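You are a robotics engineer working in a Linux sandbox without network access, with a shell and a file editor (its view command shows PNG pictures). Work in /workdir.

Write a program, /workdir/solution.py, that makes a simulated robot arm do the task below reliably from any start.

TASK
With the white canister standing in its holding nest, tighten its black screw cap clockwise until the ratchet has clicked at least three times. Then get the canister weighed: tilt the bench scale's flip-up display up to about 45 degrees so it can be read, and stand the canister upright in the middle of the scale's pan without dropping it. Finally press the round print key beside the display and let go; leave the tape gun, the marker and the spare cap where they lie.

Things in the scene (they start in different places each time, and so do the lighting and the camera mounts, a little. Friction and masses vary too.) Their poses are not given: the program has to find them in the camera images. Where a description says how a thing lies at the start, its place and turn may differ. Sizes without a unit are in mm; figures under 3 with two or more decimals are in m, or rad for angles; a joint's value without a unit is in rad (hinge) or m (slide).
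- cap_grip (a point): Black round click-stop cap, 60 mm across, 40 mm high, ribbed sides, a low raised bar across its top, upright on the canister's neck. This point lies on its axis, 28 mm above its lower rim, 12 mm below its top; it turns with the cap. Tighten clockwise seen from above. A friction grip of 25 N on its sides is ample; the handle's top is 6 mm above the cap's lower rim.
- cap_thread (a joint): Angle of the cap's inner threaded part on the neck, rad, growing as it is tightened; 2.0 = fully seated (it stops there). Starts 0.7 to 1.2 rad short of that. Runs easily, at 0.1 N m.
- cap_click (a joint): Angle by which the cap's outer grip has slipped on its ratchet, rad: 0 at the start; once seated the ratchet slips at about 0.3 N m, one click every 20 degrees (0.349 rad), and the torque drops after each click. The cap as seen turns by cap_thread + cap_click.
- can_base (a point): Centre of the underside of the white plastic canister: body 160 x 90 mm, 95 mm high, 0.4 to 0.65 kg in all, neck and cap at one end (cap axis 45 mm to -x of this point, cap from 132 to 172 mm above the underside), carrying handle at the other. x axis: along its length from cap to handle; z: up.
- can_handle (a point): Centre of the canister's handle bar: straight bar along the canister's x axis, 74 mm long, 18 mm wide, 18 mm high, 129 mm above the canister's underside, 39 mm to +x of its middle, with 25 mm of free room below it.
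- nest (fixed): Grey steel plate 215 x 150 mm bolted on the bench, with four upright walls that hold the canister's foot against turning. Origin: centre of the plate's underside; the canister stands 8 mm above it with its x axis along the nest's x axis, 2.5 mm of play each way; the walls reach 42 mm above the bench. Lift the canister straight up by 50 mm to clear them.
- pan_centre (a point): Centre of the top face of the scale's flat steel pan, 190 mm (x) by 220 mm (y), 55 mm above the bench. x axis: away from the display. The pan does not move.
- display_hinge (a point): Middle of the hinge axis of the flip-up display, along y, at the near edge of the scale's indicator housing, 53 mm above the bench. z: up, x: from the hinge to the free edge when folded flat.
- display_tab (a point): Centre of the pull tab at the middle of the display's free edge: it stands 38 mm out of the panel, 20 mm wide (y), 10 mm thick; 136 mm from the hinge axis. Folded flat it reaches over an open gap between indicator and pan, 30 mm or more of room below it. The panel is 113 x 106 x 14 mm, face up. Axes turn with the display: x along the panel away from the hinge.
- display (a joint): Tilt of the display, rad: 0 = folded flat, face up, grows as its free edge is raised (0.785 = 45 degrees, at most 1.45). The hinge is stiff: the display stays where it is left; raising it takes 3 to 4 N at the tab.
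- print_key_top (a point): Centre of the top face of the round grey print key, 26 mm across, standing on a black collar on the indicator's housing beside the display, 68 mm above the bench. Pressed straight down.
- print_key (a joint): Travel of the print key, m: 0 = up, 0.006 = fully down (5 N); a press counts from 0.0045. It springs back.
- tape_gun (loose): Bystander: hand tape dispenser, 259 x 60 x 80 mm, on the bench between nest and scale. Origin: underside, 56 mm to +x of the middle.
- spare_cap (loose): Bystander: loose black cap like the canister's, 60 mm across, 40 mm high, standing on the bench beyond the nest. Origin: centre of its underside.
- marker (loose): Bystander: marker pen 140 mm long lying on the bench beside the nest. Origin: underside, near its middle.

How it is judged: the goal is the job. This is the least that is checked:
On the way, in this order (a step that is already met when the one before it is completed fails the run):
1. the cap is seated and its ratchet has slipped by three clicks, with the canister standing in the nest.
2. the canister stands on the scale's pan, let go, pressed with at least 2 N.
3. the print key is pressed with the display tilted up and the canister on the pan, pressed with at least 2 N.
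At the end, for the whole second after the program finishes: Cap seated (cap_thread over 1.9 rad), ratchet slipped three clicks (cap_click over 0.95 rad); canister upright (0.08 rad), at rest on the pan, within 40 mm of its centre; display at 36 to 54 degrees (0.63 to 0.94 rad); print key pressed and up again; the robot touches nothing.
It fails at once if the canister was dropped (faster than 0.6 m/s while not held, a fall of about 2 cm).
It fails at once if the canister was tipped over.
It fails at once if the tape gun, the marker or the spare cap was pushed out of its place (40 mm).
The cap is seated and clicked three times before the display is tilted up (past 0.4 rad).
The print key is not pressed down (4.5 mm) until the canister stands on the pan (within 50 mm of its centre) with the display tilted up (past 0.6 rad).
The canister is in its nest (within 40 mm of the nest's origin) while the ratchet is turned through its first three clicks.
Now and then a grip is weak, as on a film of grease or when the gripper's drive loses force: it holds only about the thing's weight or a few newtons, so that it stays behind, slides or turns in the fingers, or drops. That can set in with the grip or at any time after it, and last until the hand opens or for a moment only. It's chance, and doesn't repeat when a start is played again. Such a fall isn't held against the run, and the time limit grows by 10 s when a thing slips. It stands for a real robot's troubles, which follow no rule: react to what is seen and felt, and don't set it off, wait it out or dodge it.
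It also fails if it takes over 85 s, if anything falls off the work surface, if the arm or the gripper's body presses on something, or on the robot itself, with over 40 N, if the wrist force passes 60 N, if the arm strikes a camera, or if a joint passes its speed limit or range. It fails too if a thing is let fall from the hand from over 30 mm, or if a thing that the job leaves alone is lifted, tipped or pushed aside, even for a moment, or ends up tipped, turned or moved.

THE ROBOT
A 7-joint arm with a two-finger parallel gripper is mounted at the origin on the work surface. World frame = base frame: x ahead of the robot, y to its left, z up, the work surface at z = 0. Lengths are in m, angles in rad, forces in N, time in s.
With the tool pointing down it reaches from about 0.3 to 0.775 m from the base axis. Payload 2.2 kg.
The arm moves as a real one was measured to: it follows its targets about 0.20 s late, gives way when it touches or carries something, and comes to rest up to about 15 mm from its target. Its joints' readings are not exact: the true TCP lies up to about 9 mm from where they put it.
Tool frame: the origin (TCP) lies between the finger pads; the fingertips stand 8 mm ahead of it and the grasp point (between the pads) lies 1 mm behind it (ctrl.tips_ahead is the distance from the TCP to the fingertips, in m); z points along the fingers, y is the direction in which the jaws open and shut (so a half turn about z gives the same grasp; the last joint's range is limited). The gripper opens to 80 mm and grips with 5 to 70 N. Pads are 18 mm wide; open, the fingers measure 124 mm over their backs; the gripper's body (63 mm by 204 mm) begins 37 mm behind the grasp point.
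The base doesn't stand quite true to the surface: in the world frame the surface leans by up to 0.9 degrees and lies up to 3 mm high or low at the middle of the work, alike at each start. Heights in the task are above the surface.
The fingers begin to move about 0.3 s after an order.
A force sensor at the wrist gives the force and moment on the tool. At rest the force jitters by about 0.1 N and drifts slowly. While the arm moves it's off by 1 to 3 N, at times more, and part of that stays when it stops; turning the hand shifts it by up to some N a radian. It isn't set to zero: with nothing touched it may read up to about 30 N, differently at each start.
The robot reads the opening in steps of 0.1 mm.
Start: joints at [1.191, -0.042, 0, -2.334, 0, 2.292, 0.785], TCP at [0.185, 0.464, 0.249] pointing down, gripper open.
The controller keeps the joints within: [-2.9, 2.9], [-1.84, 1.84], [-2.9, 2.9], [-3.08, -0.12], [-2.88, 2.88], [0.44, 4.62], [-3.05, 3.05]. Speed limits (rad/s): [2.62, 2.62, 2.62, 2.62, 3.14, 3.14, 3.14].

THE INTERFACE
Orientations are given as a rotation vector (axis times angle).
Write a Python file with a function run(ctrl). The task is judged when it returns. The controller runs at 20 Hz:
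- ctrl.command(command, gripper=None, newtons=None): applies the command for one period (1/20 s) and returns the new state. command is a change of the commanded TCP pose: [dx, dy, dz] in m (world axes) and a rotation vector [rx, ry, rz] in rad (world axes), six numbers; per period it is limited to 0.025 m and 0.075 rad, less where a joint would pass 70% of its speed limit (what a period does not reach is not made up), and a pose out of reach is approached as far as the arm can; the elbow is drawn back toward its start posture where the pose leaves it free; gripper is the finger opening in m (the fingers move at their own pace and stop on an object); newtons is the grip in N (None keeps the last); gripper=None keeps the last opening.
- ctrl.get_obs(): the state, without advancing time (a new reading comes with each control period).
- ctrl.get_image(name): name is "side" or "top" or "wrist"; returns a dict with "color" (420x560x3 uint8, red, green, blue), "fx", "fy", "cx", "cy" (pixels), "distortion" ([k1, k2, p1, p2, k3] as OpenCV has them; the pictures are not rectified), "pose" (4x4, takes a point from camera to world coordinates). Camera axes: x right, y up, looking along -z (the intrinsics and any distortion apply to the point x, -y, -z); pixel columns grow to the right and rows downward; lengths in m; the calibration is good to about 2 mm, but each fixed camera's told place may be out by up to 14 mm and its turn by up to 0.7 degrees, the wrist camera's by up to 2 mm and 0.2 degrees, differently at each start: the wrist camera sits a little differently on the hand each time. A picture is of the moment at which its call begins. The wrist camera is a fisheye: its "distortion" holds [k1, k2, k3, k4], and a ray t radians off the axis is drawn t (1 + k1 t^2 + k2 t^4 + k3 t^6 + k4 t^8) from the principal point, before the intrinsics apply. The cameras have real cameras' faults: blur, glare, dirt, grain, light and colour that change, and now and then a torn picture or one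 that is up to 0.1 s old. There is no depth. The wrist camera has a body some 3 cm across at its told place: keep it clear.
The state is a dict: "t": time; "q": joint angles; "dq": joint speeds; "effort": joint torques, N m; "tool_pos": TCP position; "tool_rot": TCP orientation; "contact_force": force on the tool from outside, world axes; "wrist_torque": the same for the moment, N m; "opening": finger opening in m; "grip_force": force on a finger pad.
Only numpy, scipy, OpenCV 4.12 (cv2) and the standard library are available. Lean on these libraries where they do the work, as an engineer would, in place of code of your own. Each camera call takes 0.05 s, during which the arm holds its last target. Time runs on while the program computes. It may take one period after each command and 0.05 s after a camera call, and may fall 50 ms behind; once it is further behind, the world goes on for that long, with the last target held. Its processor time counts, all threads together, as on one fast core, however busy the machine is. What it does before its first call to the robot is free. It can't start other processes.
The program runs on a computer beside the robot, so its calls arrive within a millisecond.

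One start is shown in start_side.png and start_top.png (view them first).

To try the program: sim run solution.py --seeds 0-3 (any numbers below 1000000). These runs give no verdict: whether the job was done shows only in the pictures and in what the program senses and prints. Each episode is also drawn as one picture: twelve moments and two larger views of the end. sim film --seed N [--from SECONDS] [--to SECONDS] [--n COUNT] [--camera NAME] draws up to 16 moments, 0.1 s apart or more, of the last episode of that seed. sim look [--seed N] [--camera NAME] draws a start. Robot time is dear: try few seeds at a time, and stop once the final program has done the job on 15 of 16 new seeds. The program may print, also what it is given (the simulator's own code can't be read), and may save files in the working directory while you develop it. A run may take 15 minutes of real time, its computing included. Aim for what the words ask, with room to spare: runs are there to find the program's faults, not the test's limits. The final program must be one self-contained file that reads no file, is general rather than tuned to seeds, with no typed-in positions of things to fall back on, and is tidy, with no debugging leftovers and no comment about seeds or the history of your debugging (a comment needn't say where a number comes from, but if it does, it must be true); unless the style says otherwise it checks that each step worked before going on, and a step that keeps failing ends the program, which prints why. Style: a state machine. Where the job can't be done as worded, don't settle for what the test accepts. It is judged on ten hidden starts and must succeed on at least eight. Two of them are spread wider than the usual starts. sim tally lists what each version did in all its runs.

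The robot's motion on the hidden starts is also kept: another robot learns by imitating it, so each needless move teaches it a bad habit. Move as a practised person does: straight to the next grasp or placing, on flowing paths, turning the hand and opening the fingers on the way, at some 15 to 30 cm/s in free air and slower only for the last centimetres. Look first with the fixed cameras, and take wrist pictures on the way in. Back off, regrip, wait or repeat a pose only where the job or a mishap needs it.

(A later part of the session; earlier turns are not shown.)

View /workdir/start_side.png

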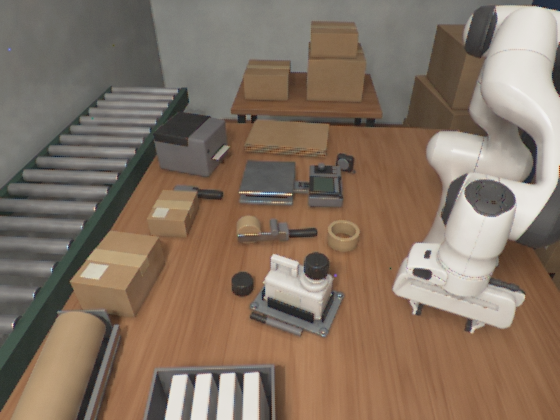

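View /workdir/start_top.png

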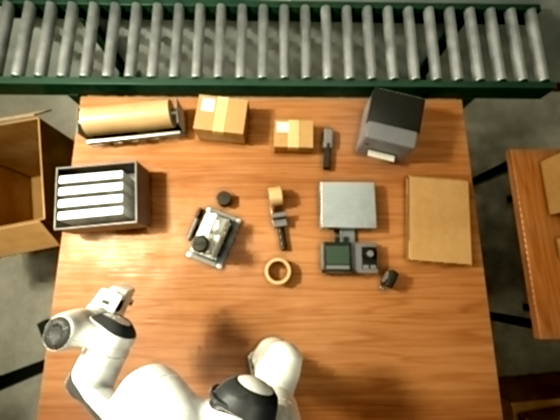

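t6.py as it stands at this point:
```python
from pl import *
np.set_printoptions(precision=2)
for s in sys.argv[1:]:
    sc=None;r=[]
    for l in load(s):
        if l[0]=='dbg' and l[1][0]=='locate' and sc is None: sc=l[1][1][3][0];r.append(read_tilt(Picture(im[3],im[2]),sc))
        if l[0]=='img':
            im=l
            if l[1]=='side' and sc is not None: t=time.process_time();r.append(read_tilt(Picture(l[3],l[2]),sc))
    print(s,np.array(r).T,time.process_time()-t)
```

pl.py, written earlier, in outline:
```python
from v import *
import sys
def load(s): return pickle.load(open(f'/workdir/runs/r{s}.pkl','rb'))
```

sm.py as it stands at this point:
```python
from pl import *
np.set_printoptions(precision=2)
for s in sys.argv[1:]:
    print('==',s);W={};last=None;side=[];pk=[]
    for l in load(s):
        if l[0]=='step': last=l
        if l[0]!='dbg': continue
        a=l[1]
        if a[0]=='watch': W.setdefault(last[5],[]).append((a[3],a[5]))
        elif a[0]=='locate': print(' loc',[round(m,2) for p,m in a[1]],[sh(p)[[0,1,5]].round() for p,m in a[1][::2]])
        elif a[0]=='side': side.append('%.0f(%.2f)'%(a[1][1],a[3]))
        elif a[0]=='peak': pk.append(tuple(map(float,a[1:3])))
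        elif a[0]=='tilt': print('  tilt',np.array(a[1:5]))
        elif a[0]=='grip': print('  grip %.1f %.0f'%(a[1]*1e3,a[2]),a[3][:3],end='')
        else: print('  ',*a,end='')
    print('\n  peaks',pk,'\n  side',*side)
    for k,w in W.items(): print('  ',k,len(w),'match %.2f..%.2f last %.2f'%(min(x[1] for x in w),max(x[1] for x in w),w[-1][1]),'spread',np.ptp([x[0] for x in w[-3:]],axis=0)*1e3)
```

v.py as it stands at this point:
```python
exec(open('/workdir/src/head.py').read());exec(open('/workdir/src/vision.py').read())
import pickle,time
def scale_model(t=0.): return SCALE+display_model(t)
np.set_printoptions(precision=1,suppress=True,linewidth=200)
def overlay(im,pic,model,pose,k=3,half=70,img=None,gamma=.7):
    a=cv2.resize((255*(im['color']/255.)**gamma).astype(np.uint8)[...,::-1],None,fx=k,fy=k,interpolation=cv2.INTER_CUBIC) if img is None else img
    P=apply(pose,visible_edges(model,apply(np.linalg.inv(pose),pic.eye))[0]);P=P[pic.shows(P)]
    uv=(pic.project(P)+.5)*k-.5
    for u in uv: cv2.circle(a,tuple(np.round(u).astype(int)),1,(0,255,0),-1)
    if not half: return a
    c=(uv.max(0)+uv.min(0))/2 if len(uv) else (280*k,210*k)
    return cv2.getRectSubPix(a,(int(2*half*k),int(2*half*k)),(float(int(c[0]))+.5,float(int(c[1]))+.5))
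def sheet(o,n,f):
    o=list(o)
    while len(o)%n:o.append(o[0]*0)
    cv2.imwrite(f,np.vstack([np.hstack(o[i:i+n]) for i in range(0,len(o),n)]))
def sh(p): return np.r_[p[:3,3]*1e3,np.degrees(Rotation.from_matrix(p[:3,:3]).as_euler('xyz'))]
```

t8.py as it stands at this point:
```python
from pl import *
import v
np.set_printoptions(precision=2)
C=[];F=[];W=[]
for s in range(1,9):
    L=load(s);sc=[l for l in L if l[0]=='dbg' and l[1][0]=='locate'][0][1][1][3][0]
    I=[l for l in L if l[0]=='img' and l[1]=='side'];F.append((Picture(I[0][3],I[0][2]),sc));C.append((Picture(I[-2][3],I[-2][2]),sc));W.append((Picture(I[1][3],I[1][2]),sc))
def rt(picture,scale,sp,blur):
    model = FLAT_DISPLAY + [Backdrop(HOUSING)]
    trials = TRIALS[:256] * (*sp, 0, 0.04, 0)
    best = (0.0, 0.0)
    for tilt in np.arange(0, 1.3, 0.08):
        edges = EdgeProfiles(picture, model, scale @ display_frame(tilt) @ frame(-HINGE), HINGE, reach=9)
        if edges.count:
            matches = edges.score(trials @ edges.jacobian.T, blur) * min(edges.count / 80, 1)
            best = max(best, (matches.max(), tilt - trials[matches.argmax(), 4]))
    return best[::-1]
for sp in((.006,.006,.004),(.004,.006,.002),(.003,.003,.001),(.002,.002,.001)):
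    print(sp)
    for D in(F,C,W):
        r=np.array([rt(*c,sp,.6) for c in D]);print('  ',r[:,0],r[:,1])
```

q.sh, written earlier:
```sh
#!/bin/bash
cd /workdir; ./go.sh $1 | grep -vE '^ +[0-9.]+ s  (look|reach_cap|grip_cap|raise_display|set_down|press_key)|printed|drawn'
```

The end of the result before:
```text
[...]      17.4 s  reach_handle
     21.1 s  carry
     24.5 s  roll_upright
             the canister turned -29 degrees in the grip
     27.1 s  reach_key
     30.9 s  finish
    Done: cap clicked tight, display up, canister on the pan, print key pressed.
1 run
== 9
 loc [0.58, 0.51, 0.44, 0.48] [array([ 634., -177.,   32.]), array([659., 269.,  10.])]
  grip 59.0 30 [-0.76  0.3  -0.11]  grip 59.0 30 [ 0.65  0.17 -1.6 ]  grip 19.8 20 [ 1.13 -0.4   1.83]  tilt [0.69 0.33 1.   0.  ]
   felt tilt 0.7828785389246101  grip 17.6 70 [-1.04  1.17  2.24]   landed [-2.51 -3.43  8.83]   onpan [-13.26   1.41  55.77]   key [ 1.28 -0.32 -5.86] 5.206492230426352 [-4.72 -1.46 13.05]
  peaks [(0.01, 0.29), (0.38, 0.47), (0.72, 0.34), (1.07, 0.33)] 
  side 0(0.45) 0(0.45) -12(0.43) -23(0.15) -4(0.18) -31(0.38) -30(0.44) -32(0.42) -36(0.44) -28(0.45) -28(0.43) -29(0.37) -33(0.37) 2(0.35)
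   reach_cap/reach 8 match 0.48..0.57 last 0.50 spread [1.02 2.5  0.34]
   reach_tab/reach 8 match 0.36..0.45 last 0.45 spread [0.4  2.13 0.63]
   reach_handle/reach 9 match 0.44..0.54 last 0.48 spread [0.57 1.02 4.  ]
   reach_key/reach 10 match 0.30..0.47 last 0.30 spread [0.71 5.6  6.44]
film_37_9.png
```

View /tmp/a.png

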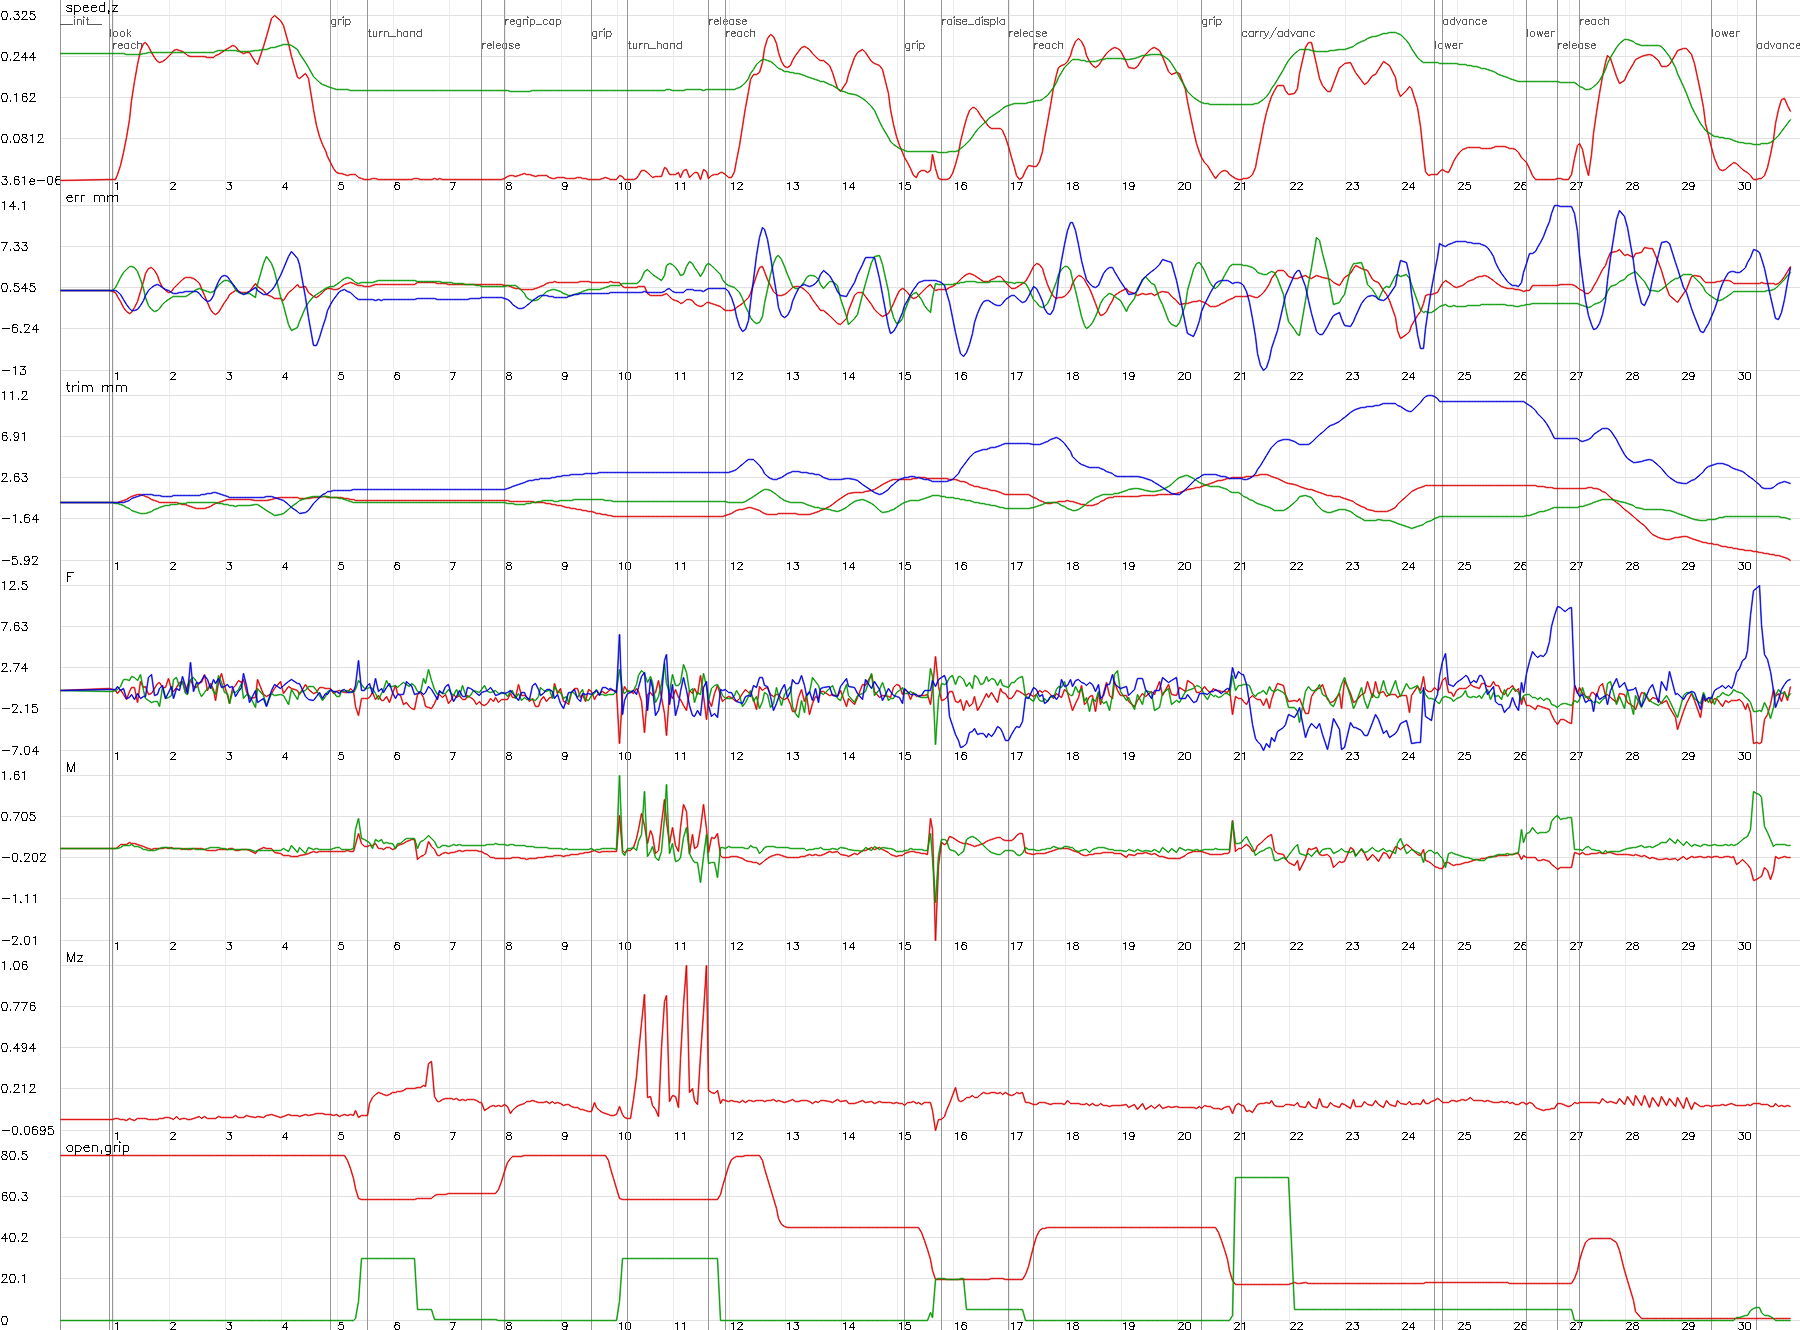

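```bash
cd /workdir; sim film --seed 9 --from 21.5 --to 30.5 --n 12; python3 t6.py 9; cat > appr.py <<'E'
from pl import *
for s in sys.argv[1:]:
    S=[l for l in load(s) if l[0]=='step'];t=np.array([l[1]['t'] for l in S]);P=np.array([l[1]['tool_pos'] for l in S]);v=np.linalg.norm(np.gradient(P,t,axis=0),axis=1);out=[]
    for i in range(1,len(S)):
        if S[i][5].split('/')[-1] in('grip','lower') and S[i-1][5].split('/')[-1] in('reach','advance'):
            e=min(i+9,len(S)-1);g=P[e];k=np.arange(max(i-25,0),e);h=P[k,2]-g[2]
            f=lambda H:k[np.argmax(h<H)]
            out.append('%s v20 %.2f v10 %.2f v3 %.2f lat20 %.1f under %.1f'%(S[i][5][:9],v[f(.02)],v[f(.01)],v[f(.003)],np.linalg.norm((P[f(.02)]-g)[:2])*1e3,h.min()*1e3))
    print(s,' | '.join(out))
E
python3 appr.py 3 6 7 8 9; echo "[('raise_display',0.4,0.3,0.03,5),('carry',1.9,0.3,0.03,5)]" > fault.txt; ./q.sh 10; python3 sm.py 10; ls -t pics | head -2
```

```text
picture: /workdir/pics/part_0_9.png
9 [[0.   0.69 0.79 0.79 0.79 0.79 0.79 0.79 0.79 0.79 0.79 0.79 0.79 0.79 0.79 0.79]
 [0.37 0.33 0.3  0.3  0.3  0.31 0.31 0.3  0.3  0.3  0.3  0.3  0.28 0.28 0.28 0.29]] 0.03659393799999999
3 grip_cap/ v20 0.09 v10 0.07 v3 0.04 lat20 1.2 under -0.1 | reach_tab v20 0.12 v10 0.07 v3 0.04 lat20 4.0 under 0.1 | reach_han v20 0.12 v10 0.09 v3 0.03 lat20 5.1 under 0.1 | set_down/ v20 0.12 v10 0.09 v3 0.04 lat20 4.2 under -0.0 | press_key v20 0.09 v10 0.03 v3 0.04 lat20 0.8 under 2.0
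6 grip_cap/ v20 0.08 v10 0.05 v3 0.02 lat20 3.1 under 0.5 | reach_tab v20 0.13 v10 0.08 v3 0.05 lat20 3.9 under -0.0 | reach_han v20 0.12 v10 0.08 v3 0.03 lat20 1.5 under 0.1 | set_down/ v20 0.13 v10 0.07 v3 0.02 lat20 4.5 under -0.0 | press_key v20 0.11 v10 0.06 v3 0.02 lat20 1.8 under 1.3
7 grip_cap/ v20 0.09 v10 0.06 v3 0.04 lat20 1.5 under 0.1 | reach_tab v20 0.12 v10 0.08 v3 0.04 lat20 4.2 under 0.1 | reach_han v20 0.12 v10 0.07 v3 0.04 lat20 2.1 under 0.2 | set_down/ v20 0.10 v10 0.06 v3 0.04 lat20 3.3 under -0.0 | press_key v20 0.11 v10 0.07 v3 0.00 lat20 1.3 under 1.2 | press_key v20 0.02 v10 0.02 v3 0.02 lat20 1.6 under -6.8
8 grip_cap/ v20 0.12 v10 0.08 v3 0.04 lat20 2.6 under 0.1 | reach_tab v20 0.12 v10 0.08 v3 0.05 lat20 4.2 under 0.2 | reach_han v20 0.12 v10 0.07 v3 0.04 lat20 1.7 under 0.1 | set_down/ v20 0.13 v10 0.05 v3 0.03 lat20 4.6 under -0.0 | press_key v20 0.09 v10 0.02 v3 0.04 lat20 2.2 under 2.1
9 grip_cap/ v20 0.09 v10 0.06 v3 0.01 lat20 1.7 under 0.4 | reach_tab v20 0.11 v10 0.07 v3 0.04 lat20 3.8 under 0.1 | reach_han v20 0.10 v10 0.07 v3 0.04 lat20 2.0 under 0.2 | roll_upri v20 0.14 v10 0.11 v3 0.02 lat20 13.7 under 0.6 | set_down/ v20 0.07 v10 0.06 v3 0.05 lat20 27.7 under 0.1 | press_key v20 0.09 v10 0.03 v3 0.03 lat20 1.4 under 1.7
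seed 10: stopped at 45.85 s: the program stopped with an error, or used up its computing time (45.85 s, 2.25 s of it while the program computed)
  peaks (forces smoothed over 0.04 s; joint_speed as a share of its limit): {'wrist_N': 8.13, 'joint_speed': 0.36}
    Traceback (most recent call last):
      File "/workdir/dev.py", line 1096, in run
        pickle.dump(_LOG,open(f'/workdir/runs/{k}.pkl','wb'))
        ~~~~~~~~~~~^^^^^^^^^^^^^^^^^^^^^^^^^^^^^^^^^^^^^^^^^^
    OSError: [Errno 27] File too large
      3.8 s  turn_cap
      6.6 s  reach_tab
             the display's tab slipped
     12.2 s  find_tab
     12.8 s  reach_tab
     15.5 s  reach_handle
     19.4 s  carry
             the handle slipped out
     22.5 s  find_canister
     24.6 s  reach_handle
             handle not seen
     28.2 s  find_canister
     30.5 s  reach_handle
             handle not seen
     34.1 s  find_canister
     36.4 s  reach_handle
             handle not seen
     40.0 s  find_canister
     42.2 s  reach_handle
             handle not seen
    Stopped: handle not seen, 4 times.
1 run
== 10
film_38_10.png
part_0_9.png
Traceback (most recent call last):
  File "/workdir/sm.py", line 5, in <module>
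    for l in load(s):
             ~~~~^^^
  File "/workdir/pl.py", line 3, in load
    def load(s): return pickle.load(open(f'/workdir/runs/r{s}.pkl','rb'))
                        ~~~~~~~~~~~^^^^^^^^^^^^^^^^^^^^^^^^^^^^^^^^^^^^^^
_pickle.UnpicklingError: pickle data was truncated
```

```bash
cd /workdir; sim film --seed 10 --from 20.8 --to 28 --n 12; ls -la runs/r10.pkl; wc -l solution.py
```

View /workdir/pics/part_0_9.png

View /workdir/pics/film_38_10.png

```text
picture: /workdir/pics/part_1_10.png
-rw-r--r-- 1 agent agent 67108864 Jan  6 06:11 runs/r10.pkl
1049 solution.py
```

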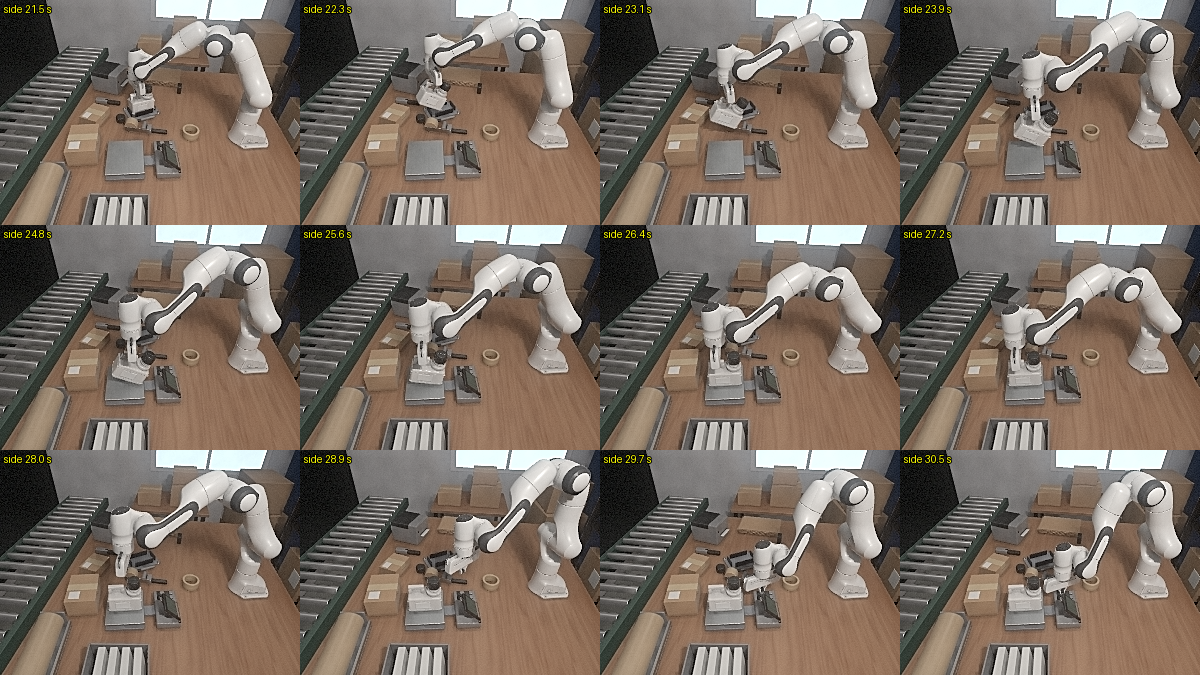

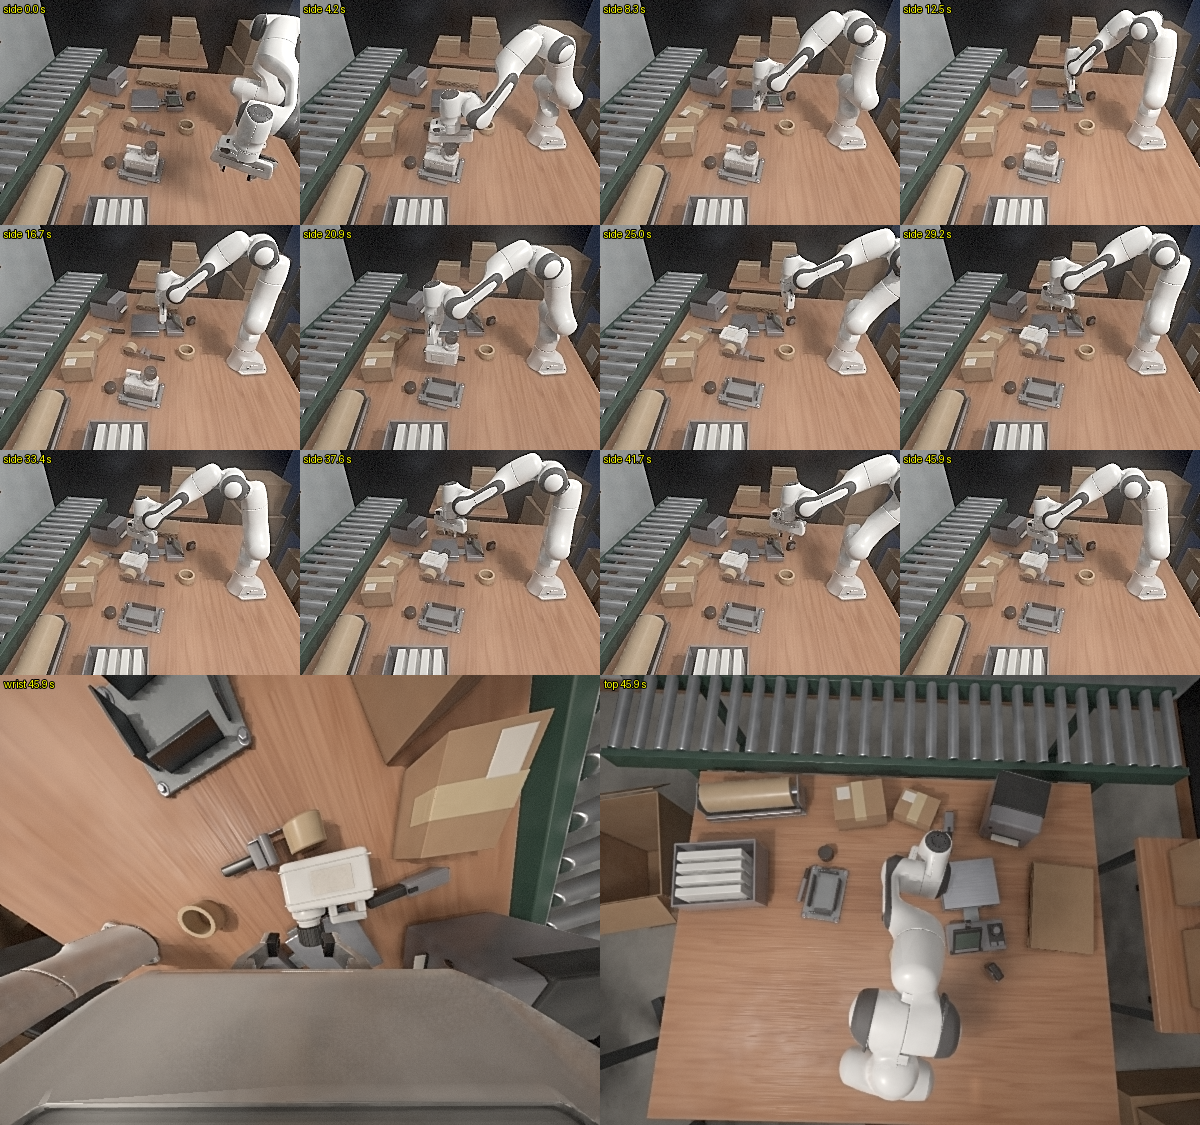

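```bash
cd /workdir; : > fault.txt; cat > t8.py <<'E'
from pl import *
import v
np.set_printoptions(precision=2)
for shift,pad in((0,36),(1,36),(1,44),(1,52)):
  r=[]
  for s in range(3,10):
    L=load(s);sc=[l for l in L if l[0]=='dbg' and l[1][0]=='locate'][0][1][1][3][0]
    for l in L:
        if l[0]=='step': last=l
        if l[0]=='dbg' and l[1][0]=='watch' and 'tab' in last[5]: w=l[1][4]
    I=[l for l in L if l[0]=='img' and l[1]=='side'][1];p=Picture(I[3],I[2]);p.to_tool=p.to_tool@frame(shift*(apply(w,HINGE)-apply(sc,HINGE)));p.gripper[0]=Box((-pad,pad),(-108,108),(-120,-35))
    r.append(read_tilt(p,sc))
  print(shift,pad,np.array(r).T)
E
python3 t8.py
```

```text
0 36 [[0.76 0.7  0.76 0.82 0.77 0.75 0.69]
 [0.3  0.34 0.4  0.31 0.34 0.33 0.33]]
1 36 [[0.74 0.7  0.76 0.67 0.77 0.75 0.69]
 [0.31 0.34 0.39 0.32 0.34 0.36 0.38]]
1 44 [[0.77 0.66 0.76 0.67 0.77 0.77 0.69]
 [0.31 0.34 0.38 0.33 0.34 0.36 0.38]]
1 52 [[0.77 0.79 0.76 0.67 0.77 0.75 0.65]
 [0.32 0.35 0.38 0.33 0.35 0.36 0.37]]
```

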